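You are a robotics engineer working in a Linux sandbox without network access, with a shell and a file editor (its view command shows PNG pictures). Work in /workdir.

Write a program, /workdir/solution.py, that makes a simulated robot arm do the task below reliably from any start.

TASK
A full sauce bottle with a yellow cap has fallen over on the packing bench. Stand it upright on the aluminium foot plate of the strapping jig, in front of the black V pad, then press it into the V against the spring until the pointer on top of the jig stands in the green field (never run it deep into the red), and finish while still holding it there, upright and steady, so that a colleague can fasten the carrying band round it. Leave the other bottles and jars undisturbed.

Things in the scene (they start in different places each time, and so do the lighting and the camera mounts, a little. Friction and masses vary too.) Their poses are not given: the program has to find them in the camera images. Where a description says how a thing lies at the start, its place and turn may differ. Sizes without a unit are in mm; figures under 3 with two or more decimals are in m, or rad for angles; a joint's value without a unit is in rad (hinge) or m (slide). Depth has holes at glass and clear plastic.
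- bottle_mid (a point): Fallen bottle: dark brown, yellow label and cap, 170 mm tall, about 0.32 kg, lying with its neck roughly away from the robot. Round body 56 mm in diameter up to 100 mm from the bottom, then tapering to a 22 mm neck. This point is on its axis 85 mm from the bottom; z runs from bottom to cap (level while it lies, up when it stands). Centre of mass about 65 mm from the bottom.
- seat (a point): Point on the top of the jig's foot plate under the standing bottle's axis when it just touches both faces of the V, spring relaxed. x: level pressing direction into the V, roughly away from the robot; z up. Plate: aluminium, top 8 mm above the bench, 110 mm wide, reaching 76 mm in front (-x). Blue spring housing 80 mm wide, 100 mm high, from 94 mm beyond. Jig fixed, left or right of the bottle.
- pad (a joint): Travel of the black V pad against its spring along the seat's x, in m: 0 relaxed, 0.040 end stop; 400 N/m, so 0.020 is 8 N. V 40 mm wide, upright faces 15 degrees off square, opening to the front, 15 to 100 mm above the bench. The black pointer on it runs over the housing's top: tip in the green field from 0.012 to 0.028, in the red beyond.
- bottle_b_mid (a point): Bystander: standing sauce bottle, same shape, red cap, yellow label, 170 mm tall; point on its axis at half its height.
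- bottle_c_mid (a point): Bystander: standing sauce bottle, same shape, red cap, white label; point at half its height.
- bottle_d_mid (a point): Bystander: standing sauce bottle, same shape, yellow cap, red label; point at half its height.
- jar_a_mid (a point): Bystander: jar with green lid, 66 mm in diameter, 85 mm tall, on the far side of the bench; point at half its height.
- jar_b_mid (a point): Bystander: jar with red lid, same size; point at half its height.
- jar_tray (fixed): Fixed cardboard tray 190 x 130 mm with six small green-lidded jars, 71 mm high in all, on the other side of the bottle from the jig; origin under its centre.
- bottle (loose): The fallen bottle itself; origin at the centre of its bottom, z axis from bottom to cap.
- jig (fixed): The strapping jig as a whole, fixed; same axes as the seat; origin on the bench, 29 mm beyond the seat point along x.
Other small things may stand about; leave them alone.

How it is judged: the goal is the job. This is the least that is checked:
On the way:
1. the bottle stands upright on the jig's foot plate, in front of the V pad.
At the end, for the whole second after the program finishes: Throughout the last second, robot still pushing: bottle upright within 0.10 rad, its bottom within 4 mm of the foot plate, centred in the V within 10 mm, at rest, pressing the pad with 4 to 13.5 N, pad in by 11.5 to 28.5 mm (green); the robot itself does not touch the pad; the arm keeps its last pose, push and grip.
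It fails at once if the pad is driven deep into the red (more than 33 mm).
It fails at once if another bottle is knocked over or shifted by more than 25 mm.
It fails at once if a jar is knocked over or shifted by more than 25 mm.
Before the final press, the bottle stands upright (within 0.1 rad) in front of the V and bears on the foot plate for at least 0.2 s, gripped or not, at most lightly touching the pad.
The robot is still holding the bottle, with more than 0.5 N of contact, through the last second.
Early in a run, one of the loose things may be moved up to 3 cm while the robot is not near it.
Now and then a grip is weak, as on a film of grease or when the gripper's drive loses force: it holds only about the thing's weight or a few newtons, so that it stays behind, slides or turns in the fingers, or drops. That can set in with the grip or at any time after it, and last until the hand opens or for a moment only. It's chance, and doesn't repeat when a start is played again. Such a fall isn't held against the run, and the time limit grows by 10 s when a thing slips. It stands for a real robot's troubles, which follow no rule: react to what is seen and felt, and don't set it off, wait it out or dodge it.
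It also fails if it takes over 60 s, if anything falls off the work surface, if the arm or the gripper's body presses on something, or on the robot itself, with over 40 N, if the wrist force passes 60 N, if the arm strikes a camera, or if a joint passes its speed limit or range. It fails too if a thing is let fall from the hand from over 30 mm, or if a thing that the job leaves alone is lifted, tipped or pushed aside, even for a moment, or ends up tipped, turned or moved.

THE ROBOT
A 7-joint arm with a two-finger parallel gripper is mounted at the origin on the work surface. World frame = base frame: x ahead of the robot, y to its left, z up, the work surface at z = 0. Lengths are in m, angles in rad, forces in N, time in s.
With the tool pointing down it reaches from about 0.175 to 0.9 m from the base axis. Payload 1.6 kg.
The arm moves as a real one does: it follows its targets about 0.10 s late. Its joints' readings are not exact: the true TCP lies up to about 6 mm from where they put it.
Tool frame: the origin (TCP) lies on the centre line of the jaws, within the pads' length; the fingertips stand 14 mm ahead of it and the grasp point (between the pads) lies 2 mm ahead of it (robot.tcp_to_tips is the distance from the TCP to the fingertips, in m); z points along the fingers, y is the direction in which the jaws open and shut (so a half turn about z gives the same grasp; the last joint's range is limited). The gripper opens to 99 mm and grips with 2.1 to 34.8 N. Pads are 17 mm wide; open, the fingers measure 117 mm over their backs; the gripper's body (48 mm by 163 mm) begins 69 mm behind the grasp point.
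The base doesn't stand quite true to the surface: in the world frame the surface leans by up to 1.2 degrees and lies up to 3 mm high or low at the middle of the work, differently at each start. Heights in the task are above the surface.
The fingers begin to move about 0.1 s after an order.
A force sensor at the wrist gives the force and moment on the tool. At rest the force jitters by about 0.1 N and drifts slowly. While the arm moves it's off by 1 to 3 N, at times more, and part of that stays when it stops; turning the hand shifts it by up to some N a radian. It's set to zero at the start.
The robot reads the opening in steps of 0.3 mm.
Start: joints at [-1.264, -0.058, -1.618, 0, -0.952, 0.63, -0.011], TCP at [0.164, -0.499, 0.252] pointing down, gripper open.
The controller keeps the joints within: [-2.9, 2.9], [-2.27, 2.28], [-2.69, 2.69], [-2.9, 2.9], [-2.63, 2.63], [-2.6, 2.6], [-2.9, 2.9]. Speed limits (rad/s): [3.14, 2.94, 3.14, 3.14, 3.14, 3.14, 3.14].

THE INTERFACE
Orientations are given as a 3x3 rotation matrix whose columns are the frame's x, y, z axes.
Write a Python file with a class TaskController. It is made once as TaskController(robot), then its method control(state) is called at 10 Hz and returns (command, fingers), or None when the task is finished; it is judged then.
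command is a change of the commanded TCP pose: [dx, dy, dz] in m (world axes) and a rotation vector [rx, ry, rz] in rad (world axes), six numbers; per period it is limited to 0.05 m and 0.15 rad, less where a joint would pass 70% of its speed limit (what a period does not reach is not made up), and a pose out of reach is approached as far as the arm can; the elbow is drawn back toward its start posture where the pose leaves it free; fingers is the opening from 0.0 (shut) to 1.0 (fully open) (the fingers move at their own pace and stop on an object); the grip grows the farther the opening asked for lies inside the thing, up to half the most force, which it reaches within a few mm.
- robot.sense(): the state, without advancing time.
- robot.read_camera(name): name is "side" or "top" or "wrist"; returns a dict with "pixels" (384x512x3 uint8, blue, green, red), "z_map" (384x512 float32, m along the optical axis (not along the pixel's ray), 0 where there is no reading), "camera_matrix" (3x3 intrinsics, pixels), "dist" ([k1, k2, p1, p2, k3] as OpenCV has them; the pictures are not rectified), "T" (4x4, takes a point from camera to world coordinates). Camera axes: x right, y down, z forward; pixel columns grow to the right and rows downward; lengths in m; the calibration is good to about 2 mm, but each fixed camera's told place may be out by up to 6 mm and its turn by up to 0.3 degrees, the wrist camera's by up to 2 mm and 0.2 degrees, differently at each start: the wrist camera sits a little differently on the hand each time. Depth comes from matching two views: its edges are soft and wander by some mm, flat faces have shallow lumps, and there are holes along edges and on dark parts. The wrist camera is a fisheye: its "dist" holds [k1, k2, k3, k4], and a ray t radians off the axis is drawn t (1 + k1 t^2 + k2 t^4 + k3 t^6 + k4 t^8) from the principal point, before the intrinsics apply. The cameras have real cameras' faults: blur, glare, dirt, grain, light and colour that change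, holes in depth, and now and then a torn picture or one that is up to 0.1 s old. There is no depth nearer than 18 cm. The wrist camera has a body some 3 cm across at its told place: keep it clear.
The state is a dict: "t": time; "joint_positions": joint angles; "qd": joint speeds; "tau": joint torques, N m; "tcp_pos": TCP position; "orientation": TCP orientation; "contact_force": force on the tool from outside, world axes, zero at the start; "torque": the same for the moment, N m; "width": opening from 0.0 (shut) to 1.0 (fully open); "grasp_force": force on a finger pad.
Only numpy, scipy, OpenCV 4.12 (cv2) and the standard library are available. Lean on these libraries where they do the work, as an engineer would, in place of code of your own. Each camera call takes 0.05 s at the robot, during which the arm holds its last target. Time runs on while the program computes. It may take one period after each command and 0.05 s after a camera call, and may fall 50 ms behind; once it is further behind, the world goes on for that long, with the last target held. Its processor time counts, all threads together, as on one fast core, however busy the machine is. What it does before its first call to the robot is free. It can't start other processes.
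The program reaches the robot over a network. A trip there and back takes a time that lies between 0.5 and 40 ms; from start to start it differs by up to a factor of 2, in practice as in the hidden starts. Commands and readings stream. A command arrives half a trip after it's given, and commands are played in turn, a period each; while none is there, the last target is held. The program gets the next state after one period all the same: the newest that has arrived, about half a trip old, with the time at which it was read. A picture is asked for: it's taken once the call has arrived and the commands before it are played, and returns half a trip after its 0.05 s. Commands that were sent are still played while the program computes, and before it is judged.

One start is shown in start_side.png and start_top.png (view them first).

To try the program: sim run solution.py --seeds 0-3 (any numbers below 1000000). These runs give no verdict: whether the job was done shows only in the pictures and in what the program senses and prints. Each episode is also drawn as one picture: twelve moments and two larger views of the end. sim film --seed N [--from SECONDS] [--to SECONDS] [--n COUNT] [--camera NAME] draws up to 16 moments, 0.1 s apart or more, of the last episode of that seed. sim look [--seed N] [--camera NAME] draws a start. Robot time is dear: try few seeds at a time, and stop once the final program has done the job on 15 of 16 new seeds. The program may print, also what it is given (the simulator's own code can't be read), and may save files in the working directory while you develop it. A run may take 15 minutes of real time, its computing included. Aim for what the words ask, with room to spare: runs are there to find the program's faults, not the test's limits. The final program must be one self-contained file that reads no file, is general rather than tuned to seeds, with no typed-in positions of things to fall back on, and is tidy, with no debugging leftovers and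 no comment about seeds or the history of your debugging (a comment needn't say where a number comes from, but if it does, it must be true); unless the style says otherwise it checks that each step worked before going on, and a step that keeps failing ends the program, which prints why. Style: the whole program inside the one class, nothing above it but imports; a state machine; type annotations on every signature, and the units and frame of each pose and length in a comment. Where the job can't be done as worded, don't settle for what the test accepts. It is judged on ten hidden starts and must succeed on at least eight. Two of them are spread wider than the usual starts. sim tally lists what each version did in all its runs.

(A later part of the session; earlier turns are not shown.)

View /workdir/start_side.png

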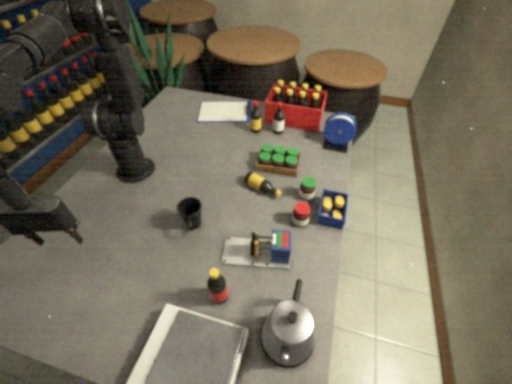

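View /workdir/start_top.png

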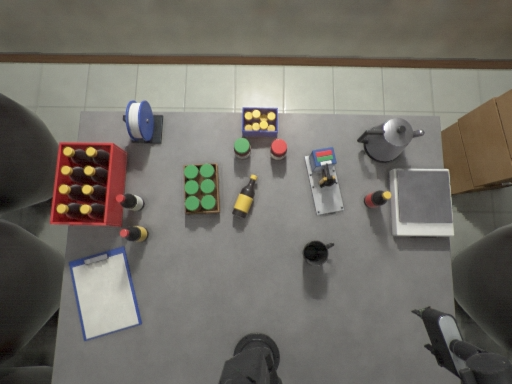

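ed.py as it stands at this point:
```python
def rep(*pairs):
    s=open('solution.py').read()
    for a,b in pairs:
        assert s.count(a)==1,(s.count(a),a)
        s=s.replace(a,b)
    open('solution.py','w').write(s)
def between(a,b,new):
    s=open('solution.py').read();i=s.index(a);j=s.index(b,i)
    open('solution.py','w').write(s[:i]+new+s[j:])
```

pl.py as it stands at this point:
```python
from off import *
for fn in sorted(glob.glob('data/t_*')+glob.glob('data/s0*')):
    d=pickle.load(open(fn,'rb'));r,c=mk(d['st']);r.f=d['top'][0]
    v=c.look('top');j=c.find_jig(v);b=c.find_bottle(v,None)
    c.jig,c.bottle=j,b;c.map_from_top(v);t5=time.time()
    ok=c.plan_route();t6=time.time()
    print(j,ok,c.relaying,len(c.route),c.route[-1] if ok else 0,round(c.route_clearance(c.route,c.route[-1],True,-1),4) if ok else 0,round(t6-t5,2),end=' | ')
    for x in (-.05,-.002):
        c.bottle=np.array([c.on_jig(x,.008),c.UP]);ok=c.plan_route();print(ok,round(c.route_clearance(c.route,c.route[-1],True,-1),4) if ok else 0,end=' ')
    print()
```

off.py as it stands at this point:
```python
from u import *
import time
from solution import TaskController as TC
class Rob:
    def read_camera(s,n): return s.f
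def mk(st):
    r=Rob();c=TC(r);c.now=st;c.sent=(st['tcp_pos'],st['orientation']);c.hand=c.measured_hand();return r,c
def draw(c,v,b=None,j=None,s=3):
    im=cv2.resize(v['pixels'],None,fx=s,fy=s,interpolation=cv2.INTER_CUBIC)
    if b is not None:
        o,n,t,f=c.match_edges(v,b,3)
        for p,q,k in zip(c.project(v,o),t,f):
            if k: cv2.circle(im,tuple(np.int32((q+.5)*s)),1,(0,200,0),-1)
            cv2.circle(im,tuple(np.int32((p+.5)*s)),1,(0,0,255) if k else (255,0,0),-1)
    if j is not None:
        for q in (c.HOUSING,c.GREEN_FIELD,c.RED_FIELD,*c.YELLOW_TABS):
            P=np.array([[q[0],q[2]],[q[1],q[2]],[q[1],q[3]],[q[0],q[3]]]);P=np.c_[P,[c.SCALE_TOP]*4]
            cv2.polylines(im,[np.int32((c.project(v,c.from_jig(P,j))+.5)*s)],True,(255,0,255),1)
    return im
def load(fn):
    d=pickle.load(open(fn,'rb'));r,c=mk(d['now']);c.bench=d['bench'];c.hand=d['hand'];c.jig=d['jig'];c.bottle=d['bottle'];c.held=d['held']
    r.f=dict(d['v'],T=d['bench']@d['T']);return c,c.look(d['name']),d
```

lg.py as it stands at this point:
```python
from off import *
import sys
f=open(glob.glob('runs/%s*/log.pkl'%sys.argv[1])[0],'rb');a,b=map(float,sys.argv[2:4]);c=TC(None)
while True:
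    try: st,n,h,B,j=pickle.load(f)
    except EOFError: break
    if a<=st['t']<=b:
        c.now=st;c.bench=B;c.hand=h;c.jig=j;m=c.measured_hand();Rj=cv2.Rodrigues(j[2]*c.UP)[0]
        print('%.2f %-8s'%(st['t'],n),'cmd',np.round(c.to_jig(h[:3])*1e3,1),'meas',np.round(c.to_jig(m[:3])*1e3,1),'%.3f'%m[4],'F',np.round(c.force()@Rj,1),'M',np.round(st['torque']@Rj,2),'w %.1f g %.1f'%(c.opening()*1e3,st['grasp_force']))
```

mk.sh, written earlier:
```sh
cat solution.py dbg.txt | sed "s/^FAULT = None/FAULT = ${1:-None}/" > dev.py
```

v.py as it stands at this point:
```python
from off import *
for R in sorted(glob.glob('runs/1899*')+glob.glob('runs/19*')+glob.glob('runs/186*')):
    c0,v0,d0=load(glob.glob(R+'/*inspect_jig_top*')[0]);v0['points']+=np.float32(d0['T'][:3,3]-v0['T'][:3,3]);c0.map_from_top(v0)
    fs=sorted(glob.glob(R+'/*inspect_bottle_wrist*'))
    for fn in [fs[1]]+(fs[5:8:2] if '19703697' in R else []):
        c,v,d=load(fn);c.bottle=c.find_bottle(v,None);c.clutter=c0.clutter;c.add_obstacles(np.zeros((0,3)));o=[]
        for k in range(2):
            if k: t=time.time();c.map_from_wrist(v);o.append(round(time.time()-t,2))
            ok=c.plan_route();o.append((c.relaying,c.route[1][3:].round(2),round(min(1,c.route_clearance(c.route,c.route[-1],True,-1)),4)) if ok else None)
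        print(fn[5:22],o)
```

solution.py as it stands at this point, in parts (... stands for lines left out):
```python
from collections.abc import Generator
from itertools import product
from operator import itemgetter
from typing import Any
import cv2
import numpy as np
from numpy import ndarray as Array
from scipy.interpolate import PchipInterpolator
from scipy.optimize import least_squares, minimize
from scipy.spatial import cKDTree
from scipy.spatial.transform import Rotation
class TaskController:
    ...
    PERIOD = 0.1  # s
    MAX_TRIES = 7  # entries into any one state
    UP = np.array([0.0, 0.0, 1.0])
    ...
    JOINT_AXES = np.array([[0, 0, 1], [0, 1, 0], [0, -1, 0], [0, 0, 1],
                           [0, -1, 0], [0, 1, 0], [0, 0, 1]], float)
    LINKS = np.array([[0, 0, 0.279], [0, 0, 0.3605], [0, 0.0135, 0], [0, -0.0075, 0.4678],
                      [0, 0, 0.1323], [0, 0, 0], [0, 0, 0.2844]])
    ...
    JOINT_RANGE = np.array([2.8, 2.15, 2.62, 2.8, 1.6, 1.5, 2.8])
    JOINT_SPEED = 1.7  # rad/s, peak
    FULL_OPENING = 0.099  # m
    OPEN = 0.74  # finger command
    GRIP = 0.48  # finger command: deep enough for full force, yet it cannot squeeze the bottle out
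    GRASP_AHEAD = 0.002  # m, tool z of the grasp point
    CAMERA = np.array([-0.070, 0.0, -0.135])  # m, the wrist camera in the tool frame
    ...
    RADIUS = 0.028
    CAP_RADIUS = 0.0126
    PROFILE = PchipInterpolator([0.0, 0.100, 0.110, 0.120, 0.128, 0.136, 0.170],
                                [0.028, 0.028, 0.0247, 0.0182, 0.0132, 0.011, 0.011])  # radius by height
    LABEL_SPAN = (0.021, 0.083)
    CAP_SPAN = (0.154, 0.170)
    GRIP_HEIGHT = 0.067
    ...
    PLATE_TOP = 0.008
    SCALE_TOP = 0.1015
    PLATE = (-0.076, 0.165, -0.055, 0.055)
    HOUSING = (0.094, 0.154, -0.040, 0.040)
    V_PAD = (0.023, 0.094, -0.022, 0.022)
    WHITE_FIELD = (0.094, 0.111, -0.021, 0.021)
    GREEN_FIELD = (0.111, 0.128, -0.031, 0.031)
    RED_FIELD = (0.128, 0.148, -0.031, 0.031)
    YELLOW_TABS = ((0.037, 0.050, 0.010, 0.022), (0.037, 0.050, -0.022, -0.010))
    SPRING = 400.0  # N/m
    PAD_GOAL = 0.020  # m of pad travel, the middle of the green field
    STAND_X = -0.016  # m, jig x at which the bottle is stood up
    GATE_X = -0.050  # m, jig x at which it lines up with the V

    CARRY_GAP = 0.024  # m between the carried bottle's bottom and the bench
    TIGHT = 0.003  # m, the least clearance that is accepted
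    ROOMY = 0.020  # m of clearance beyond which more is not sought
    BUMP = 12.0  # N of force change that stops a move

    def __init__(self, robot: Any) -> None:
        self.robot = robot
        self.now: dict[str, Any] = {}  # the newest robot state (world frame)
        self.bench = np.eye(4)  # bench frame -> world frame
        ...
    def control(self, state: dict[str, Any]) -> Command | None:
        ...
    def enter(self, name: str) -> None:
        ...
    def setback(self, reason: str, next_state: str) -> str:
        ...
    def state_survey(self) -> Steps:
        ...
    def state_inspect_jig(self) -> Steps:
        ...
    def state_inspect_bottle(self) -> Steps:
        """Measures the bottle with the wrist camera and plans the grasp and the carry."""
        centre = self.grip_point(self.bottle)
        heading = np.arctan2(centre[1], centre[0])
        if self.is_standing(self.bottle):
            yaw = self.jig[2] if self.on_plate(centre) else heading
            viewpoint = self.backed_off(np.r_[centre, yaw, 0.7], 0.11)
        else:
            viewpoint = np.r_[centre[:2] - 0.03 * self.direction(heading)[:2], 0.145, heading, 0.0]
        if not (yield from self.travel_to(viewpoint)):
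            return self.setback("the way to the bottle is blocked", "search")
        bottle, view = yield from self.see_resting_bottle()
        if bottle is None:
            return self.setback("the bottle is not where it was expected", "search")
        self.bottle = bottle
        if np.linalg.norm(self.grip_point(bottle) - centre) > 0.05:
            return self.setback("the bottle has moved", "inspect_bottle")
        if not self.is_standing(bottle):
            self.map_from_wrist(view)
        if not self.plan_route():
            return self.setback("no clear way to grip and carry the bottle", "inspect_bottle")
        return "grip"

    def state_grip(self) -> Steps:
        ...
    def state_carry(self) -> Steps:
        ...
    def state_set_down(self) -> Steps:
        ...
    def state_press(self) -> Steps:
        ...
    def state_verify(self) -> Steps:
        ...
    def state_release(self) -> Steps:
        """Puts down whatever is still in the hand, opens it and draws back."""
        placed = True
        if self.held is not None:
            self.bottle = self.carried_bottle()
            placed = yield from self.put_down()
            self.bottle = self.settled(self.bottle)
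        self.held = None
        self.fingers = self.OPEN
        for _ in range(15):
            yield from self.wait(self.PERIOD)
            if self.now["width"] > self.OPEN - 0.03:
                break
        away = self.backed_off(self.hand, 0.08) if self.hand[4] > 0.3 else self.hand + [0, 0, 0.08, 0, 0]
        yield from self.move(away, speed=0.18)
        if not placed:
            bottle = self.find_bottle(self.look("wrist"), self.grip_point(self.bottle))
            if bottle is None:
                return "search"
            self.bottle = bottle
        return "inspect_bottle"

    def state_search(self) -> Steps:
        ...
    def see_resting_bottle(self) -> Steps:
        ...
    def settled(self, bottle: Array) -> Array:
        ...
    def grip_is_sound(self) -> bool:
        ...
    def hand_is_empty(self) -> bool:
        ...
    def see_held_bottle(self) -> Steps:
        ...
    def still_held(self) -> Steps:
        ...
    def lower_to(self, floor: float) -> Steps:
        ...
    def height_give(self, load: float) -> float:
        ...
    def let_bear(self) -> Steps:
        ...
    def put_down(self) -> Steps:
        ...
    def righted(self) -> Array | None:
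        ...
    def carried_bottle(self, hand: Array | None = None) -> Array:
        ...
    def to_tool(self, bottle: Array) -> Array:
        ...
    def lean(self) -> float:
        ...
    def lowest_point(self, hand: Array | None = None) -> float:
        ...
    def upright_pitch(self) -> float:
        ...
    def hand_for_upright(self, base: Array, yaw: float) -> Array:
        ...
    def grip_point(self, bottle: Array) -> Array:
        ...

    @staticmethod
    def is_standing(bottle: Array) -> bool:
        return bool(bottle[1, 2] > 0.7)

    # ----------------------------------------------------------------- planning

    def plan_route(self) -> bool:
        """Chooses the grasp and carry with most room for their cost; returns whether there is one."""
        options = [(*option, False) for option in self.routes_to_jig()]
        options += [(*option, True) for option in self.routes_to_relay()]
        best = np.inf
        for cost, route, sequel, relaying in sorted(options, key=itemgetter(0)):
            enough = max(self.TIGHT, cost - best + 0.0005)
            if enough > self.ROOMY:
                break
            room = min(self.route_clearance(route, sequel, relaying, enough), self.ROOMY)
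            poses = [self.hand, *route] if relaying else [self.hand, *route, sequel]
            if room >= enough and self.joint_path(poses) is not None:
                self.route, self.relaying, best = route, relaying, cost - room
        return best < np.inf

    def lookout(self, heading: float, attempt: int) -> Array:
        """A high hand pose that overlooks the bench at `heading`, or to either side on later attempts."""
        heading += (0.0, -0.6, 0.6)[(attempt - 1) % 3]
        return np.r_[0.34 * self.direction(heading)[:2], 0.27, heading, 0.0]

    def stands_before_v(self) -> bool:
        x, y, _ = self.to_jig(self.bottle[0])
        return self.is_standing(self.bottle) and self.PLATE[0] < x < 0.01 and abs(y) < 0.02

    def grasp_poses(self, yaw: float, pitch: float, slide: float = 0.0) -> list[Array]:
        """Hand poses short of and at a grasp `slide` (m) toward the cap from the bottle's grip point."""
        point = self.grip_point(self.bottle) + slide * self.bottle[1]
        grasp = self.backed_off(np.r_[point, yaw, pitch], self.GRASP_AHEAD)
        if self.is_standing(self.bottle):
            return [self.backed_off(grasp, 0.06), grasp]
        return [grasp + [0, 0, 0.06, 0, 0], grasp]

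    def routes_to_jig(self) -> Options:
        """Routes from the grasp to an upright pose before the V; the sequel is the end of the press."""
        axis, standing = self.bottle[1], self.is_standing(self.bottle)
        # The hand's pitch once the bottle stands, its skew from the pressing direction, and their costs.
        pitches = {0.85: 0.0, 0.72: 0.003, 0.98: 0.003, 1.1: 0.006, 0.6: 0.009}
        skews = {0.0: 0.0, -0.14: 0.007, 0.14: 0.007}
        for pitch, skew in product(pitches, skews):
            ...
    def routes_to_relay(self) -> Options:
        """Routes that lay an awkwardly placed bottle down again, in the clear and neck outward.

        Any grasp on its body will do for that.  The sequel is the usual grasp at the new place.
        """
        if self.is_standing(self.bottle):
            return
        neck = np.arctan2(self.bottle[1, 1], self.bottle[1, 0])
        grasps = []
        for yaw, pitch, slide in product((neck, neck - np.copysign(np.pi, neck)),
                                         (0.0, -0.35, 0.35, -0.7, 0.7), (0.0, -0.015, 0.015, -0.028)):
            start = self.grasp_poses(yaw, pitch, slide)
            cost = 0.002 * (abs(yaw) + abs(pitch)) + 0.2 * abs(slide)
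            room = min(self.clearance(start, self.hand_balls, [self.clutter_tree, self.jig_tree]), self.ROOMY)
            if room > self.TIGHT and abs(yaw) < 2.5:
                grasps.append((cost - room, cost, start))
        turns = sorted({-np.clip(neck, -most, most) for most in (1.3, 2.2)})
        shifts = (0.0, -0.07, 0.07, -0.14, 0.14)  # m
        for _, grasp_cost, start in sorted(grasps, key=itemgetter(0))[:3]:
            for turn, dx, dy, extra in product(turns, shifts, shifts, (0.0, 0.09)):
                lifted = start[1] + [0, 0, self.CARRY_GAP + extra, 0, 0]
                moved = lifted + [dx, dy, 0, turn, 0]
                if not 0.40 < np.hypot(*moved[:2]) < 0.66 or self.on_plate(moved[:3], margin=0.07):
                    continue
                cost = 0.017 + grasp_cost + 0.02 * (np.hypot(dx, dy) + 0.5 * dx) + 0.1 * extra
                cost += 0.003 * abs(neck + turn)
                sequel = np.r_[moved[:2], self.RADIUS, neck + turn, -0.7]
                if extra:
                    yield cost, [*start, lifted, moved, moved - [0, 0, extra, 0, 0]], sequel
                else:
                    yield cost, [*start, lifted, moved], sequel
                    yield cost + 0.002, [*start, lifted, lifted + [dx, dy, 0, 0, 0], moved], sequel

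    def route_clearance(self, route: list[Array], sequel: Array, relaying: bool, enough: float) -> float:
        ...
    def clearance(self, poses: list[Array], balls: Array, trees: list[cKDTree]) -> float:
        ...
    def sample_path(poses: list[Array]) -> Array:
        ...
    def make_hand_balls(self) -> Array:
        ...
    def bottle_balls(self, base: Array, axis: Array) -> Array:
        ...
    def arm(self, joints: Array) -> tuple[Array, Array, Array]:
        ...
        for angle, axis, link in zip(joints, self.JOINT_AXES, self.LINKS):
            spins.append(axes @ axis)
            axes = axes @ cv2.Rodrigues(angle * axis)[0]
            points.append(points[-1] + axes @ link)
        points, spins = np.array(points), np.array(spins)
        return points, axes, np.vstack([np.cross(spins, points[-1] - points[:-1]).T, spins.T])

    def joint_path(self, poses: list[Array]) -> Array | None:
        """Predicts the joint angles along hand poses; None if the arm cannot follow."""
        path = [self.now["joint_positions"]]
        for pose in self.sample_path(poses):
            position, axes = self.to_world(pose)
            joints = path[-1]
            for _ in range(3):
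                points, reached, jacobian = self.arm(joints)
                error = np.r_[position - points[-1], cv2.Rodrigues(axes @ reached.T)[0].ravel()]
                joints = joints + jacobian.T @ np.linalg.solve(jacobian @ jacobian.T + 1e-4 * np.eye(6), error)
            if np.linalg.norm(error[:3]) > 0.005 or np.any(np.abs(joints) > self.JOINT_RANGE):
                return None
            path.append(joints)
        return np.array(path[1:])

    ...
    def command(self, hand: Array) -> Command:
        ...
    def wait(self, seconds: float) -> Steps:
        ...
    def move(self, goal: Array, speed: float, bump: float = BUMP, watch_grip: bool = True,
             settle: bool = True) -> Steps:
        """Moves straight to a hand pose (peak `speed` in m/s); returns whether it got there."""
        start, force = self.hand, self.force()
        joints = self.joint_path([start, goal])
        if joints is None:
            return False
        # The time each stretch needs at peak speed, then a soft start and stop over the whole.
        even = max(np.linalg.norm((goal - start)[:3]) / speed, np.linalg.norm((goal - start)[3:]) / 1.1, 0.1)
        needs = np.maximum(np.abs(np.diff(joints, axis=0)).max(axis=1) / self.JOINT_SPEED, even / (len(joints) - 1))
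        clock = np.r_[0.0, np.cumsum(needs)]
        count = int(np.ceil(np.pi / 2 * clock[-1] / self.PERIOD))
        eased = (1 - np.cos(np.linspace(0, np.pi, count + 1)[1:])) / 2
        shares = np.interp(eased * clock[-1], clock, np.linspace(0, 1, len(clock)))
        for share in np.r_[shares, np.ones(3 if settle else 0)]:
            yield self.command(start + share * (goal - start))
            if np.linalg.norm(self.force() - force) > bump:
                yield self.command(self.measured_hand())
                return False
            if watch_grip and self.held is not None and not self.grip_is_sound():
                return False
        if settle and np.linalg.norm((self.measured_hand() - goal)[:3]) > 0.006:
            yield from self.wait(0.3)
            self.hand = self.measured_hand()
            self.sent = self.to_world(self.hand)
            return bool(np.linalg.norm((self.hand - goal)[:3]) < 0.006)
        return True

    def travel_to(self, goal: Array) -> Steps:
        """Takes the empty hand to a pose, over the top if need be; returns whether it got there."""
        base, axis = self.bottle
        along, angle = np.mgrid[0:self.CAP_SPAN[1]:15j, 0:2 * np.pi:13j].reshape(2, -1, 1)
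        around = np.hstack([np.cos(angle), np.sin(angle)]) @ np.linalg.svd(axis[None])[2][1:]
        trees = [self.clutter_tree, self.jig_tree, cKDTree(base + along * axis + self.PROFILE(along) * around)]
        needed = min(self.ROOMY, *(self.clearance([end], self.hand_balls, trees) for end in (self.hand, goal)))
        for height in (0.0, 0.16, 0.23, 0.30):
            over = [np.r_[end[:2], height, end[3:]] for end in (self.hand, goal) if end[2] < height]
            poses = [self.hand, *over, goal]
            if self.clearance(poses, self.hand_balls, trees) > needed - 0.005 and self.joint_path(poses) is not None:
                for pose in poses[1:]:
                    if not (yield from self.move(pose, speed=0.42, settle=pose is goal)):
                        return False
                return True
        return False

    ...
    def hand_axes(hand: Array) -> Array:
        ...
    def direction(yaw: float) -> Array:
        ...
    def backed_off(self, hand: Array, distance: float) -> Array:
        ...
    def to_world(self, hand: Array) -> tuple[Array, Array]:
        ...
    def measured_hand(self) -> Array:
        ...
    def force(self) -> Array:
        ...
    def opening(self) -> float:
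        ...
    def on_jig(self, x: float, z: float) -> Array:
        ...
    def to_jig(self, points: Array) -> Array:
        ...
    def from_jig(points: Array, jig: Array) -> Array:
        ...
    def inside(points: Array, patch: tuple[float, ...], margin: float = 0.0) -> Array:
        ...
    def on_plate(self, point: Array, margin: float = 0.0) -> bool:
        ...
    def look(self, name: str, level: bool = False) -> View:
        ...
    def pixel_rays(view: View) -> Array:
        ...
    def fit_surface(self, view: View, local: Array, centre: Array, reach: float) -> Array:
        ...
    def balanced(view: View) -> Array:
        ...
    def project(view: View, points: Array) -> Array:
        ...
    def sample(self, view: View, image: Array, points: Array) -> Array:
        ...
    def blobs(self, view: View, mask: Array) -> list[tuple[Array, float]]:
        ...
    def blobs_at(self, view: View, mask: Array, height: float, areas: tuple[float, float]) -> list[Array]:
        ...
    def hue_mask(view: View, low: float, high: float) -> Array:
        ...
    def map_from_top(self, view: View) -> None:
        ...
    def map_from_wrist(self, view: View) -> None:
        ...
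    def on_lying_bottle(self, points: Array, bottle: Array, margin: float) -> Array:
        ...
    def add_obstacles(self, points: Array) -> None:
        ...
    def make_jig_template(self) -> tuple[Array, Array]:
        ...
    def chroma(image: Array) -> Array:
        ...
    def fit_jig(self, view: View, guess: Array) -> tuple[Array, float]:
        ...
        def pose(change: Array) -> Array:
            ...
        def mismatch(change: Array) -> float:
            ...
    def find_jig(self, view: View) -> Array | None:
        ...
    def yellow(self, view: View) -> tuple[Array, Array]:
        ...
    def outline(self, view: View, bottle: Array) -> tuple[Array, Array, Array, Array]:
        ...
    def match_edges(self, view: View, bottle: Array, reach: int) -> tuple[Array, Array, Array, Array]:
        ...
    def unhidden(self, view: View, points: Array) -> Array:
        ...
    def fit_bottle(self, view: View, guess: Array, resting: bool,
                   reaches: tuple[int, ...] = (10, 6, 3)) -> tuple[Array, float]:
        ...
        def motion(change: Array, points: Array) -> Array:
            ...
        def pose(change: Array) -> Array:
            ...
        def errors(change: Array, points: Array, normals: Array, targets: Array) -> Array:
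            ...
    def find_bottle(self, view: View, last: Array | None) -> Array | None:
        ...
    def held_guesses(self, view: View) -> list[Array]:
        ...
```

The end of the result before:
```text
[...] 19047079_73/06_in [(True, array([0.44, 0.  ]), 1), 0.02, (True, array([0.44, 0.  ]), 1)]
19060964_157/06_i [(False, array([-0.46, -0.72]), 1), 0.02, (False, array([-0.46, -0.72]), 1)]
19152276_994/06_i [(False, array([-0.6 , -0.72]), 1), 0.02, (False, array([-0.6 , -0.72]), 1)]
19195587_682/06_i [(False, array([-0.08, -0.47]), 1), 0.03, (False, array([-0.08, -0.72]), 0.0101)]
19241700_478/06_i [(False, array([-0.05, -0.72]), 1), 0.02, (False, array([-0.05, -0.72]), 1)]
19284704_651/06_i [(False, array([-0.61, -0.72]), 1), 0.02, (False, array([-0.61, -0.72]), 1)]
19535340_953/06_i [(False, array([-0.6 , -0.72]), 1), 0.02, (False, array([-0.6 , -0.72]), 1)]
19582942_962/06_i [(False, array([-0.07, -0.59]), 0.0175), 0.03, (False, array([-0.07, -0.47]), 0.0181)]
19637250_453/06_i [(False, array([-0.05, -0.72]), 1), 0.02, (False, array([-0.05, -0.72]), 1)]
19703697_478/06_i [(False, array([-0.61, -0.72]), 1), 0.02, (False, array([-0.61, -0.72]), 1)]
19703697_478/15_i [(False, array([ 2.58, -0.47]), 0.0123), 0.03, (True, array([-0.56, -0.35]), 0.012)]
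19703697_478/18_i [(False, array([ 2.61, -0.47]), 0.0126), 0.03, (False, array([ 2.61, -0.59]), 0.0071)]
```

```bash
cd /workdir; export OMP_NUM_THREADS=1 OPENBLAS_NUM_THREADS=1; python3 - <<'E'
from ed import *
between('    def plan_route','    def lookout','''    def plan_route(self) -> bool:
        """Chooses the grasp and carry; returns whether there is one.

        Rather than squeeze past something, the bottle is first laid down in the clear, but
        not twice running if there is any other way.
        """
        stages = [(False, self.SAFE), (True, self.SAFE), (False, self.TIGHT), (True, self.TIGHT)]
        if self.relaying:
            del stages[1]
        for relaying, least in stages:
            route = self.best_route(relaying, least)
            if route:
                self.route, self.relaying = route, relaying
                return True
        return False

    def best_route(self, relaying: bool, least: float) -> list[Array]:
        """The reachable route with most room for its cost and at least `least` (m); empty if none."""
        options = self.routes_to_relay() if relaying else self.routes_to_jig()
        best, best_value, misses = [], np.inf, 0
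        for cost, route, sequel in sorted(options, key=itemgetter(0)):
            enough = max(least, cost - best_value + 0.0005)
            if enough > self.ROOMY or misses > 60:
                break
            room = min(self.route_clearance(route, sequel, relaying, enough), self.ROOMY)
            if room < enough:
                continue
            if self.joint_path([self.hand, *route] if relaying else [self.hand, *route, sequel]) is None:
                misses += 1
            else:
                best, best_value = route, cost - room
        return best

''')
rep(('''    ROOMY = 0.020''','''    SAFE = 0.010  # m of clearance that covers the obstacle map's errors
    ROOMY = 0.020'''),
('cost = 0.017 + grasp_cost','cost = grasp_cost'))
E
python3 pl.py; python3 cov.py | tail -4
cat > wide.py <<'E'
from off import *
rng=np.random.default_rng(1);d=pickle.load(open(glob.glob('data/s0*')[0],'rb'));n=0;mx=np.zeros(7)
for k in range(120):
    r,c=mk(d['st']);c.jig=np.array([rng.uniform(.48,.7),rng.choice([-1,1])*rng.uniform(.13,.38),rng.uniform(-.5,.5)]);c.add_obstacles(np.array([[2,2,.05]]))
    g=np.array([rng.uniform(.44,.7),c.jig[1]-np.sign(c.jig[1])*rng.uniform(.16,.35),.028]);a=c.direction(rng.uniform(-.9,.9));c.bottle=np.array([g-.067*a,a])
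    hd=np.arctan2(g[1],g[0]);h=np.r_[g[:2]-.03*c.direction(hd)[:2],.145,hd,0]
    q=c.joint_path([c.hand,np.r_[c.on_jig(-.02,.17),c.jig[2],.35],h])
    if q is None: print('look fail',c.jig);continue
    c.now=dict(c.now,joint_positions=q[-1]);c.hand=h;t=time.time();ok=c.plan_route()
    if not ok or c.relaying: print(ok,c.jig,g,a,round(time.time()-t,1));continue
    e=c.route[-1];S=np.r_[c.on_jig(-.018,.075),e[3:]]
    q=c.joint_path([c.hand,*c.route,S+[0,0,.012,0,0],S,np.r_[c.on_jig(.02,.075),e[3:]]])
    if q is None: print('end fail',c.jig)
    else: mx=np.maximum(mx,abs(q).max(0))
    q=c.joint_path([c.hand,*c.route,S,c.backed_off(S,.08),c.backed_off(np.r_[S[:4],.7],.11)]);n+=q is None
print(mx,'retreat fails',n)
E
python3 wide.py
```

```text
[ 0.541   0.2775 -0.2591] True False 4 [ 0.4927  0.2903  0.091  -0.2591  0.72  ] inf 0.28 | True inf True 0.0194 
[ 0.6021 -0.3326  0.0465] True False 4 [ 0.5521 -0.3349  0.091   0.0465  0.85  ] inf 0.12 | True inf True 0.0194 
[ 0.6188  0.2676 -0.2104] True False 4 [ 0.5699  0.278   0.091  -0.2104  1.1   ] inf 0.28 | True inf True 0.0194 
[ 0.6067 -0.2941  0.2291] True False 4 [ 0.558  -0.3054  0.131   0.2291  0.85  ] inf 0.28 | True 0.0162 True 0.0168 
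[ 0.6172  0.1667 -0.2099] True False 4 [ 0.5683  0.1771  0.091  -0.2099  0.85  ] inf 0.11 | True inf True 0.0194 
[ 0.535  -0.2383 -0.1314] True False 4 [ 0.4854 -0.2318  0.091  -0.1314  0.85  ] inf 0.12 | True inf True 0.0194 
[ 0.6172 -0.3059 -0.1076] True False 4 [ 0.5675 -0.3006  0.091  -0.1076  1.1   ] 0.0153 0.17 | True inf True 0.018 
[ 0.6255  0.2245 -0.0612] True False 4 [ 0.5756  0.2276  0.091  -0.0612  0.85  ] inf 0.1 | True inf True 0.0194 
[0.5608 0.1717 0.1401] True False 4 [0.5113 0.1647 0.091  0.1401 0.85  ] inf 0.13 | True inf True 0.0194 
[ 0.6524 -0.2383  0.1314] True False 4 [ 0.6028 -0.2449  0.091   0.1314  0.85  ] inf 0.09 | True inf True 0.0194 
[ 0.641   0.2516 -0.1814] True False 4 [ 0.5918  0.2606  0.091  -0.1814  1.1   ] 0.0151 0.14 | True inf True 0.0194 
[ 0.624   0.2016 -0.2372] True False 4 [ 0.5754  0.2133  0.091  -0.2372  1.1   ] 0.017 0.15 | True inf True 0.0194 
 [ 0.4429 -0.1581  0.0297  2.575  -0.4708]
 [ 0.4429 -0.1581  0.0657  2.575  -0.4708]
 [ 0.5615 -0.2182  0.091  -0.0877  1.1   ]] 0.12949395179748535
88 [1.     0.125  0.3263] [1.     1.     3.8153]
True [ 0.6899 -0.2979  0.345 ] [ 0.6841 -0.1336  0.028 ] [ 0.7729 -0.6345  0.    ] 0.3
[1.2501 1.1871 2.6137 2.3089 1.0067 1.4692 2.4343] retreat fails 4
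```

```bash
cd /workdir; export OMP_NUM_THREADS=1 OPENBLAS_NUM_THREADS=1; python3 - <<'E'
from ed import *
between('''        if settle and np.linalg.norm((self.measured_hand()''','    def travel_to','''        if settle and not self.is_at_target():
            # What the arm cannot follow is dropped from its target, so take up the target afresh.
            yield from self.wait(0.3)
            self.sent = (self.now["tcp_pos"].copy(), self.now["orientation"].copy())
            self.hand = self.measured_hand()
            return again and (yield from self.move(goal, speed, bump, watch_grip, again=False))
        return True

    def is_at_target(self) -> bool:
        turn = Rotation.from_matrix(self.sent[1] @ self.now["orientation"].T).magnitude()
        return bool(np.linalg.norm(self.sent[0] - self.now["tcp_pos"]) < 0.007 and turn < 0.035)

''')
rep(('settle: bool = True) -> Steps:','settle: bool = True, again: bool = True) -> Steps:'),
('joints = self.joint_path([start, goal])','joints = self.joint_path([start, goal], slack=0.05)'),
('''    def joint_path(self, poses: list[Array]) -> Array | None:
        """Predicts the joint angles along hand poses; None if the arm cannot follow."""
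        path = [self.now["joint_positions"]]
''','''    def joint_path(self, poses: list[Array], slack: float = 0.0) -> Array | None:
        """Predicts the joint angles along hand poses; None if they leave their range plus `slack` (rad)."""
        path = [self.now["joint_positions"]]
        limits = np.maximum(self.JOINT_RANGE + slack, np.abs(path[0]) + 0.005)
'''),
('np.abs(joints) > self.JOINT_RANGE)','np.abs(joints) > limits)'),
('''        away = self.backed_off(self.hand, 0.08) if self.hand[4] > 0.3 else self.hand + [0, 0, 0.08, 0, 0]
''','''        away = self.backed_off(self.hand, 0.08)
        if self.hand[4] < 0.3 or self.joint_path([self.hand, away]) is None:
            away = self.hand + [0, 0, 0.08, 0, 0]
'''),
('''            viewpoint = self.backed_off(np.r_[centre, yaw, 0.7], 0.11)
''','''            viewpoint = self.backed_off(np.r_[centre, yaw, 0.7], 0.11)
            if not self.way_to(viewpoint):
                viewpoint = self.backed_off(np.r_[centre, yaw, 0.45], 0.16)
'''),
('''    def travel_to(self, goal: Array) -> Steps:
        """Takes the empty hand to a pose, over the top if need be; returns whether it got there."""
''','''    def travel_to(self, goal: Array) -> Steps:
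        """Takes the empty hand to a pose; returns whether it got there."""
        way = self.way_to(goal)
        for pose in way:
            if not (yield from self.move(pose, speed=0.42, settle=pose is goal)):
                return False
        return bool(way)

    def way_to(self, goal: Array) -> list[Array]:
        """Hand poses that lead the empty hand to `goal`, over the top if need be; empty if blocked."""
'''),
('''            if self.clearance(poses, self.hand_balls, trees) > needed - 0.005 and self.joint_path(poses) is not None:
                for pose in poses[1:]:
                    if not (yield from self.move(pose, speed=0.42, settle=pose is goal)):
                        return False
                return True
        return False
''','''            if self.clearance(poses, self.hand_balls, trees) > needed - 0.005 and self.joint_path(poses) is not None:
                return poses[1:]
        return []
'''),
('''        needed = min(self.ROOMY, *(self.clearance([end], self.hand_balls, trees) for end in (self.hand, goal)))
''','''        here, there = (self.clearance([end], self.hand_balls, trees) for end in (self.hand, goal))
        if there < self.TIGHT:
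            return []
        needed = max(min(self.ROOMY, there) - 0.005, self.TIGHT)
        needed = min(needed, here - 0.002)
'''),
('> needed - 0.005 and','>= needed and'),
)
E
cat > v.py <<'E'
from off import *
for R in sorted(glob.glob('runs/1899*')+glob.glob('runs/190*')+glob.glob('runs/186*')+glob.glob('runs/18338782*')):
    o=[]
    for fn in sorted(glob.glob(R+'/*wrist*')):
        if not any(k in fn for k in('carry','set_down','verify','done')): continue
        c,v,d=load(fn);b,s=c.fit_bottle(v,c.carried_bottle(),False,(4,3));r=c.to_tool(b)
        cap,e=(p[0]+.162*p[1] for p in(r,c.held));u=(e-c.CAMERA)/np.linalg.norm(e-c.CAMERA)
        o.append('%.2f(%.1f %4.1f)'%(s,1e3*np.linalg.norm(np.cross(cap-e,u)),1e3*(cap-e)@u))
    print(R[5:],*o)
for fn in sorted(glob.glob('runs/*/*search_wrist*')):
    c,v,d=load(fn);j=c.find_jig(v);print(None if j is None else j-c.jig,end=' ')
E
python3 v.py
```

```text
18338782_192 0.97(0.4 -1.8) 0.84(1.5  0.1) 0.82(1.5 -0.3) 0.89(1.4 -0.2) 0.78(1.4  0.9) 0.62(1.9  1.9) 0.69(1.9  3.4) 0.71(1.9  3.0)
18674989_481 0.87(1.8 -1.7) 0.85(2.0 -2.6) 0.82(1.9 -2.0) 0.82(2.1 -1.5) 0.80(2.0 -1.2)
18674989_982 0.92(1.6  1.2) 0.83(1.5  0.5) 0.75(1.4  0.1) 0.83(1.9  0.0) 0.81(2.0 -0.9)
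18675057_260 0.96(0.9  2.5) 0.87(1.7 -1.8) 0.91(1.7 -1.6) 0.88(1.6 -1.3) 0.88(1.7 -1.4) 0.69(1.5 -1.0) 0.90(1.7 -1.4)
18675218_99 0.95(0.7  1.2) 0.81(1.2 -1.2) 0.73(1.1 -1.4) 0.85(1.2 -0.1) 0.85(1.2  0.0)
18999378_936 1.00(0.4  0.5) 1.00(0.2 -0.2) 0.85(1.9  2.2) 0.84(2.1  0.5) 0.86(1.9  0.8) 0.83(2.1  0.9) 0.82(2.0  1.0)
18999501_930 0.93(2.0  1.5) 0.88(2.0  0.8) 0.88(2.3  0.9) 0.88(2.0  3.9) 0.83(2.4  2.1)
18999503_688 0.84(1.4  0.5) 0.75(1.8 -0.3) 0.78(1.4 -0.5) 0.76(1.6  0.4) 0.69(1.5  0.5)
18999695_286 0.99(0.1  3.8) 0.90(1.1 -1.4) 0.88(1.2 -1.3) 0.85(1.3 -0.8) 0.84(1.3 -0.9)
19040100_367 0.86(1.8  1.3) 0.86(1.9  0.9) 0.84(1.8  0.7) 0.81(2.3  1.8) 0.86(2.3  1.3)
19040972_428 0.93(2.0 -1.1) 0.96(1.9 -1.4) 0.89(2.0 -1.1) 0.93(2.3 -1.3) 0.87(2.3 -1.2)
19047079_73 0.98(0.4 -1.1) 1.00(0.8 -1.5) 1.00(0.3  0.2) 0.87(0.6 -1.0) 0.76(0.6 -1.4) 0.86(1.1 -1.2) 0.89(1.1 -0.9)
19060964_157 0.88(1.1  0.2) 0.86(1.4 -0.5) 0.80(1.4 -0.5) 0.83(1.6  0.5) 0.88(1.5  0.5)
[ 0.0025 -0.0027  0.0119] None [ 0.005  -0.0061  0.0127] [ 0.0054 -0.0027  0.0061] None [ 0.0009 -0.0048  0.0036] [-0.0015 -0.0077 -0.0036] None [ 0.0003 -0.0057  0.009 ] [ 0.0013 -0.0019 -0.0005] [ 0.0014 -0.0015 -0.0023] [-0.0009 -0.0017 -0.0044]
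```

```bash
cd /workdir; i=0; for f in "('carry',2.7,3,0.65,0):16" "('carry',1.8,999,0.5605,1):14" "('press',1.6,999,0.561,1):15" "('set_down',0.5,999,0.562,1):17"; do i=$((i+1)); sh mk.sh "${f%:*}"; cp dev.py dev$i.py; echo "== $f"; sim run dev$i.py --seeds ${f#*:} > o$i.txt; grep -v -e fitjig -e printed -e ' jig \[' o$i.txt; done
```

```text
== ('carry',2.7,3,0.65,0):16
seed 16: stopped at 60.00 s: out of time (60.0 s, 0.68 s of it while the program computed)
  peaks (forces smoothed over 0.04 s; joint_speed as a share of its limit): {'wrist_N': 38.16, 'joint_speed': 0.48}
    /workdir/runs/20095207_420
    [2.5 inspect_bottle] [4.0 grip]    route 4 [ 0.5615 -0.218   0.091  -0.0876  0.85  ] room 1.0000 False w 0.0552 gf 17.4 bottle [ 0.4973 -0.0018  0.0281  0.8209 -0.571  -0.    ]
    [7.5 carry]    held (array([-0.0016,  0.0011,  0.0011]), array([ 0.0043, -0.0058, -0.0048]))
    FAULT 10.225
    10.4 s: the grip failed or the bottle met something
    [10.4 release]    held (array([ 0.0043, -0.0019,  0.0076]), array([ 0.3059, -0.004 , -0.236 ]))
       held (array([ 0.    , -0.0001,  0.0003]), array([ 0.0011, -0.0001, -0.0005]))
    [15.1 inspect_bottle] 16.6 s: the bottle is not where it was expected
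    [18.1 inspect_bottle] [19.4 grip] 24.5 s: the hand touched something on its way to the grasp
    [25.6 inspect_bottle] [30.1 grip] 35.4 s: the hand touched something on its way to the grasp
    [36.5 inspect_bottle] [41.0 grip]    route 4 [ 0.5615 -0.218   0.091  -0.0876  0.85  ] room 0.0116 False w 0.0552 gf 17.4 bottle [ 0.522  -0.2016  0.0282 -0.7527  0.6582 -0.    ]
    [47.3 carry]    held (array([-0.0035,  0.0011, -0.0025]), array([ 0.0138,  0.0013, -0.0154]))
       held (array([-0.0016,  0.0004, -0.0048]), array([-0.0071,  0.0055,  0.0082]))
    [52.9 set_down]    held (array([-0.0011,  0.0008, -0.0042]), array([-0.0119,  0.0042,  0.0138]))
    [57.0 press]    base [0.018  0.0001 0.0028] dF [-7.7936  0.8958  1.4203] q [-0.5925  0.006  -2.2088  1.2237 -0.4399 -0.0505 -1.5549]
    [59.4 verify]    held (array([-0.0023,  0.0011, -0.0035]), array([-0.0041, -0.0026,  0.0047]))
    Holding the bottle in the V with 7.6 N, 19 mm beyond the seat.
       base [0.0187 0.0001 0.0028] dF [-7.4952  0.9755  1.2007] q [-0.5917  0.0077 -2.207   1.2234 -0.4397 -0.0509 -1.5539]
    [60.0 done] 
seed 16 drawn, picture: /workdir/pics/film_40_16.png
1 run
== ('carry',1.8,999,0.5605,1):14
seed 14: ran (34.66 s, 0.77 s of it while the program computed)
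  peaks (forces smoothed over 0.04 s; joint_speed as a share of its limit): {'wrist_N': 9.52, 'joint_speed': 0.52}
    /workdir/runs/20238426_692
    [2.7 inspect_bottle] [4.6 grip]    route 4 [ 0.5459 -0.2638  0.091   0.1664  1.1   ] room 0.0176 False w 0.0552 gf 17.4 bottle [ 0.5596  0.0916  0.0281  0.9974 -0.0719 -0.    ]
    [7.8 carry]    held (array([ 0.0003,  0.0005, -0.    ]), array([-0.0033, -0.0014,  0.0067]))
    FAULT 9.625
    9.8 s: the grip failed or the bottle met something
    [9.8 release]    held (array([0.0126, 0.0019, 0.0227]), array([ 0.4146,  0.0037, -0.4267]))
       held None
    [16.7 inspect_bottle] [18.2 grip]    route 5 [ 0.5459 -0.2638  0.091   0.1664  1.1   ] room 0.0120 False w 0.0552 gf 17.4 bottle [ 0.5428 -0.0258  0.0281  0.9996  0.0284 -0.    ]
    [21.0 carry]    held (array([-0.0002,  0.0003, -0.0007]), array([-0.0013, -0.0128,  0.0027]))
       held (array([-0.0011,  0.0004, -0.    ]), array([ 0.0077, -0.0141, -0.0146]))
       held (array([-0.0011, -0.0003, -0.0009]), array([ 0.0089, -0.0031, -0.0172]))
    [25.8 set_down]    held (array([-0.0009, -0.0001, -0.0005]), array([ 0.004 , -0.0048, -0.0078]))
    [30.3 press]    base [ 0.0164 -0.0002  0.0061] dF [-8.3772  0.7211  0.8751] q [-0.9102  0.2168 -2.2017  1.6107 -0.7165  0.1924 -2.3264]
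    [32.6 verify]    held (array([-0.001 ,  0.    , -0.0006]), array([ 0.0041, -0.0098, -0.008 ]))
    Holding the bottle in the V with 8.2 N, 17 mm beyond the seat.
       base [ 0.0174 -0.0002  0.0061] dF [-8.4044  0.7101  0.967 ] q [-0.9081  0.2181 -2.2002  1.612  -0.7158  0.1917 -2.326 ]
    [33.2 done] 
seed 14 drawn, picture: /workdir/pics/film_41_14.png
1 run
== ('press',1.6,999,0.561,1):15
seed 15: ran (37.91 s, 0.31 s of it while the program computed)
  peaks (forces smoothed over 0.04 s; joint_speed as a share of its limit): {'wrist_N': 11.48, 'joint_speed': 0.5}
    /workdir/runs/20329106_42
    [3.6 inspect_bottle] [5.2 grip]    route 4 [ 0.525   0.2154  0.091  -0.2399  0.85  ] room 1.0000 False w 0.0552 gf 17.4 bottle [ 0.4638  0.032   0.028   0.9989 -0.0466 -0.    ]
    [8.4 carry]    held (array([-0.0012,  0.002 ,  0.0002]), array([-0.0035,  0.0004,  0.004 ]))
       held (array([-0.0008,  0.002 , -0.0007]), array([-0.008 ,  0.0022,  0.0093]))
    [12.3 set_down]    held (array([ 0.0009,  0.0021, -0.0026]), array([-0.0262,  0.0014,  0.0312]))
    [16.6 press] FAULT 18.25
    18.6 s: the grip gave way during the press
    [18.6 release]    held (array([ 0.0005,  0.0019, -0.0023]), array([ 0.0998, -0.004 , -0.0991]))
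       held (array([ 0.0017, -0.0004,  0.0066]), array([ 0.1278,  0.0068, -0.0935]))
    [25.4 inspect_bottle] [26.1 grip]    route 4 [ 0.558   0.2073  0.0853 -0.2399  0.85  ] room 0.0190 False w 0.0552 gf 17.4 bottle [0.5708 0.2077 0.007  0.     0.     1.    ]
    [28.6 carry]    held (array([-0.0007,  0.0019, -0.0014]), array([-0.0054,  0.0024,  0.0063]))
       held (array([ 0.0001,  0.0016, -0.0026]), array([-0.0111,  0.0026,  0.013 ]))
    [29.6 set_down]    held (array([-0.0002,  0.0022, -0.0015]), array([-0.01  , -0.0005,  0.0116]))
    [33.5 press]    base [ 0.0165 -0.0003  0.0071] dF [-7.9372  1.7199  1.4265] q [ 0.7099  0.0224 -2.2144 -1.1941 -0.6277  0.0789  1.8436]
    [35.9 verify]    held (array([-0.0006,  0.0022, -0.0002]), array([-0.0025,  0.0001,  0.0028]))
    Holding the bottle in the V with 9.1 N, 18 mm beyond the seat.
       base [ 0.018  -0.0002  0.007 ] dF [-9.04    1.3712  2.3861] q [ 0.7069  0.0251 -2.2117 -1.1949 -0.6262  0.0783  1.8422]
    [36.4 done] 
seed 15 drawn, picture: /workdir/pics/film_42_15.png
1 run
== ('set_down',0.5,999,0.562,1):17
seed 17: ran (36.98 s, 1.71 s of it while the program computed)
  peaks (forces smoothed over 0.04 s; joint_speed as a share of its limit): {'wrist_N': 10.19, 'joint_speed': 0.51}
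    /workdir/runs/20443004_973
    [4.8 inspect_bottle] [6.8 grip]    route 4 [ 0.5531  0.2605  0.091  -0.0661  0.85  ] room 1.0000 False w 0.0552 gf 17.4 bottle [ 0.4823  0.0178  0.0277  0.9898  0.1425 -0.    ]
    [10.0 carry] 10.4 s: the grip failed or the bottle met something
    [12.0 inspect_bottle] [13.6 grip]    route 4 [ 0.5531  0.2605  0.091  -0.0661  0.85  ] room 1.0000 False w 0.0552 gf 17.4 bottle [ 0.4861  0.0199  0.0279  0.9901  0.1401 -0.    ]
    [16.9 carry]    held (array([-0.0023,  0.0009,  0.0019]), array([ 0.0062,  0.0066, -0.007 ]))
       held (array([-0.0005,  0.0008, -0.0015]), array([-0.015 ,  0.0049,  0.0176]))
    [20.8 set_down] FAULT 21.3833
    21.6 s: the grip failed over the foot plate
    [21.6 release]    held (array([0.0077, 0.001 , 0.0047]), array([-0.0152, -0.0022,  0.0178]))
    [25.2 inspect_bottle] [26.1 grip]    route 4 [ 0.587   0.2583  0.0865 -0.0661  0.85  ] room 1.0000 False w 0.0552 gf 17.4 bottle [0.5894 0.2598 0.0081 0.     0.     1.    ]
    [28.6 carry]    held (array([ 0.0006,  0.0012, -0.0003]), array([-0.0032, -0.0011,  0.0037]))
       held (array([ 0.0012,  0.0009, -0.0009]), array([-0.0088,  0.0032,  0.0102]))
    [29.6 set_down]    held (array([ 0.0005,  0.0013, -0.0007]), array([-0.0024,  0.0007,  0.0027]))
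    [32.6 press]    base [ 0.0164 -0.0004  0.0081] dF [-8.1798 -0.9499  0.8798] q [ 0.6949  0.0749 -2.1502 -1.2364 -0.5498  0.024   1.7469]
    [35.0 verify]    held (array([-0.0002,  0.0006,  0.0007]), array([ 0.0043,  0.0053, -0.0048]))
    Holding the bottle in the V with 8.3 N, 18 mm beyond the seat.
       base [ 0.0175 -0.0004  0.0081] dF [-8.3914 -0.5212  1.5977] q [ 0.6931  0.0773 -2.1476 -1.2365 -0.5491  0.0235  1.7455]
    [35.5 done] 
seed 17 drawn, picture: /workdir/pics/film_43_17.png
1 run
```

```bash
cd /workdir; python3 lg.py 20095207 10.4 15 | awk 'NR%2'; python3 lg.py 20095207 23.6 24.8;python3 lg.py 20095207 34.7 35.6; sim film --seed 16 --from 10.3 --to 15 --n 16 --camera top;  sim film --seed 16 --from 22 --to 37 --n 16 --camera side
```

View /workdir/pics/part_3_16.png

```text
10.43 release  cmd [-52.9  21.5  87.9] meas [-54.7  29.3  88.9] 0.608 F [-0.3  0.9  0.1] M [ 0.05  0.28 -0.  ] w 62.6 g 0.0
10.62 release  cmd [-52.9  21.5  87.9] meas [-55.1  22.2  88.5] 0.655 F [-0.1  0.4  0.5] M [0.09 0.41 0.03] w 64.2 g 0.1
10.88 release  cmd [-52.9  21.5  94.4] meas [-52.3  21.5  89.3] 0.660 F [0.6 0.5 1. ] M [ 0.02  0.4  -0.  ] w 54.5 g 17.3
11.08 release  cmd [-52.9  21.5  94.4] meas [-53.9  22.2  92.4] 0.655 F [ 0.5 -0.2 -3.3] M [ 0.07  0.63 -0.  ] w 54.5 g 17.3
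11.28 release  cmd [-51.   19.6  94.4] meas [-52.8  21.6  94.9] 0.659 F [ 1.3  0.7 -3.1] M [ 0.07  0.62 -0.  ] w 54.5 g 17.3
11.48 release  cmd [-39.7   8.5  94.4] meas [-52.3  19.9  94.2] 0.634 F [ 0.6  1.4 -3.9] M [0.1  0.65 0.02] w 54.5 g 17.3
11.68 release  cmd [-32.7   1.7  94.4] meas [-39.7   9.   95.9] 0.537 F [ 1.1  0.7 -3.5] M [ 0.04  0.47 -0.  ] w 54.5 g 17.3
11.88 release  cmd [-32.7   1.7  94.4] meas [-31.2   1.4  93.8] 0.468 F [ 2.   0.9 -2.9] M [ 0.03  0.37 -0.01] w 54.5 g 17.3
12.08 release  cmd [-32.7   1.7  93.8] meas [-33.2   1.9  94.6] 0.463 F [ 0.5  0.9 -2.5] M [0.07 0.41 0.01] w 54.5 g 17.3
12.34 release  cmd [-32.7   1.7  93.2] meas [-33.2   1.9  94.6] 0.463 F [ 0.4  0.8 -2.8] M [0.07 0.44 0.02] w 54.5 g 17.3
12.54 release  cmd [-32.7   1.7  93.2] meas [-33.2   1.8  93.1] 0.462 F [ 1.   0.7 -2.7] M [0.08 0.41 0.01] w 54.5 g 17.3
12.74 release  cmd [-32.7   1.7  91.8] meas [-32.8   1.6  93.4] 0.463 F [ 1.   0.6 -3. ] M [0.07 0.41 0.  ] w 54.5 g 17.3
12.94 release  cmd [-32.7   1.7  90.4] meas [-32.3   1.4  92.6] 0.464 F [ 1.   0.9 -2.9] M [0.07 0.41 0.01] w 54.5 g 17.3
13.14 release  cmd [-32.7   1.7  89. ] meas [-32.4   1.6  90.9] 0.464 F [ 1.1  0.5 -3.1] M [0.07 0.41 0.  ] w 54.5 g 17.3
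13.34 release  cmd [-32.7   1.7  87.6] meas [-32.6   1.7  89.3] 0.463 F [ 1.1  0.5 -2.7] M [ 0.07  0.39 -0.  ] w 54.5 g 17.3
13.54 release  cmd [-32.7   1.7  86.2] meas [-32.6   1.8  88. ] 0.463 F [ 1.8  0.5 -2.7] M [ 0.06  0.38 -0.01] w 54.5 g 17.3
13.74 release  cmd [-32.7   1.7  87. ] meas [-32.1   1.5  87.1] 0.465 F [0.9 0.9 0.8] M [0.18 0.26 0.02] w 54.5 g 17.4
13.94 release  cmd [-32.7   1.7  87. ] meas [-31.9   1.5  87.1] 0.465 F [ 0.8  0.2 -0.4] M [ 0.03  0.34 -0.01] w 54.5 g 17.3
14.14 release  cmd [-34.5   1.8  90.5] meas [-32.3   1.5  87.3] 0.464 F [0.9 0.2 0.7] M [ 0.06  0.21 -0.  ] w 72.6 g 0.0
14.34 release  cmd [-46.5   2.6 114.8] meas [-34.9   1.8  90.4] 0.462 F [ 1.   1.1 -0.1] M [0.05 0.23 0.  ] w 73.3 g 0.0
14.54 release  cmd [-61.6   3.5 145.1] meas [-46.5   2.6 114.1] 0.462 F [ 1.6  1.  -0.4] M [0.05 0.21 0.01] w 73.3 g 0.0
14.74 release  cmd [-68.3   3.9 158.6] meas [-60.1   2.9 146.8] 0.468 F [1.5 0.5 0.6] M [ 0.05  0.19 -0.02] w 73.3 g 0.0
14.94 release  cmd [-68.3   3.9 158.6] meas [-67.    3.3 161. ] 0.469 F [0.8 0.5 1.1] M [ 0.06  0.2  -0.  ] w 73.3 g 0.0
23.62 grip     cmd [-148.1   53.7   89.6] meas [-148.1   53.6   90. ] -0.718 F [-0.1  1.4 -0.3] M [ 0.32  0.31 -0.01] w 73.3 g 0.0
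23.72 grip     cmd [-148.1   53.7   89.6] meas [-148.    53.6   89.9] -0.720 F [-0.1  1.5 -0.3] M [ 0.32  0.32 -0.01] w 73.3 g 0.0
23.82 grip     cmd [-148.1   53.7   89.6] meas [-147.7   53.8   89.9] -0.720 F [-0.4  1.6 -0.1] M [ 0.31  0.32 -0.02] w 73.3 g 0.0
23.92 grip     cmd [-148.1   53.8   87.3] meas [-147.7   53.8   89.8] -0.720 F [-0.   1.6 -0.3] M [ 0.32  0.32 -0.01] w 73.3 g 0.0
24.07 grip     cmd [-148.    53.9   80.8] meas [-147.8   53.8   89.6] -0.720 F [-0.5  1.7 -0.2] M [ 0.31  0.33 -0.02] w 73.3 g 0.0
24.18 grip     cmd [-148.    54.1   71.1] meas [-147.3   53.9   88.1] -0.722 F [-0.6  1.4  0.8] M [ 0.29  0.32 -0.02] w 73.3 g 0.0
24.27 grip     cmd [-148.    54.3   59.6] meas [-147.    54.    82.3] -0.723 F [-0.2  1.6  0.2] M [ 0.3   0.32 -0.02] w 73.3 g 0.0
24.38 grip     cmd [-146.5   54.    73.2] meas [-146.5   54.    73.2] -0.724 F [ 1.   8.1 24.6] M [-1.41 -0.07  0.11] w 73.3 g 13.1
24.48 release  cmd [-146.5   54.    73.2] meas [-140.4   54.6   71.3] -0.735 F [ 2.8  8.2 35.6] M [-2.31 -0.54  0.37] w 73.3 g 18.6
24.57 release  cmd [-146.5   54.    77.2] meas [-143.9   54.4   72.5] -0.726 F [-0.4  1.8  5.3] M [-0.24  0.21  0.02] w 73.3 g 3.0
24.68 release  cmd [-146.5   54.    88.3] meas [-145.9   54.    74. ] -0.724 F [-0.5  1.9 -0.1] M [ 0.32  0.34 -0.02] w 73.3 g 0.0
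24.77 release  cmd [-146.5   54.   104.3] meas [-148.1   53.6   75.5] -0.720 F [-0.5  1.4 -1.7] M [ 0.36  0.36 -0.03] w 73.3 g 0.0
34.85 grip     cmd [-148.    53.8   80.7] meas [-147.7   53.8   89.5] -0.720 F [-0.9  1.7 -0.3] M [ 0.33  0.35 -0.03] w 73.3 g 0.0
34.95 grip     cmd [-148.    54.    70.9] meas [-147.1   53.9   88.1] -0.722 F [-1.   1.6  0.1] M [ 0.32  0.32 -0.02] w 73.3 g 0.0
35.05 grip     cmd [-148.    54.2   59.5] meas [-146.9   54.    82.2] -0.723 F [-0.9  0.6 -0.4] M [ 0.32  0.32 -0.02] w 73.3 g 0.0
35.15 grip     cmd [-148.    54.4   48. ] meas [-147.4   54.    72. ] -0.722 F [-0.5  1.3 -1.2] M [ 0.3   0.34 -0.02] w 73.3 g 0.0
35.25 grip     cmd [-147.6   54.    60.5] meas [-147.6   54.    60.5] -0.721 F [-0.6  6.1 14.6] M [-0.71  0.27  0.06] w 73.3 g 0.0
35.35 release  cmd [-147.6   54.    60.5] meas [-148.8   54.3   50.4] -0.717 F [-0.6  0.6 -2.3] M [ 0.34  0.4  -0.03] w 73.3 g 0.0
35.45 release  cmd [-147.6   54.    64.5] meas [-151.7   53.    53. ] -0.712 F [-0.7  1.9 -1.1] M [ 0.3   0.4  -0.05] w 73.3 g 0.0
35.55 release  cmd [-147.6   54.    75.6] meas [-146.6   54.1   62.7] -0.723 F [-0.5  0.9  0.7] M [ 0.32  0.3  -0.01] w 73.3 g 0.0
picture: /workdir/pics/part_2_16.png
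picture: /workdir/pics/part_3_16.png
```

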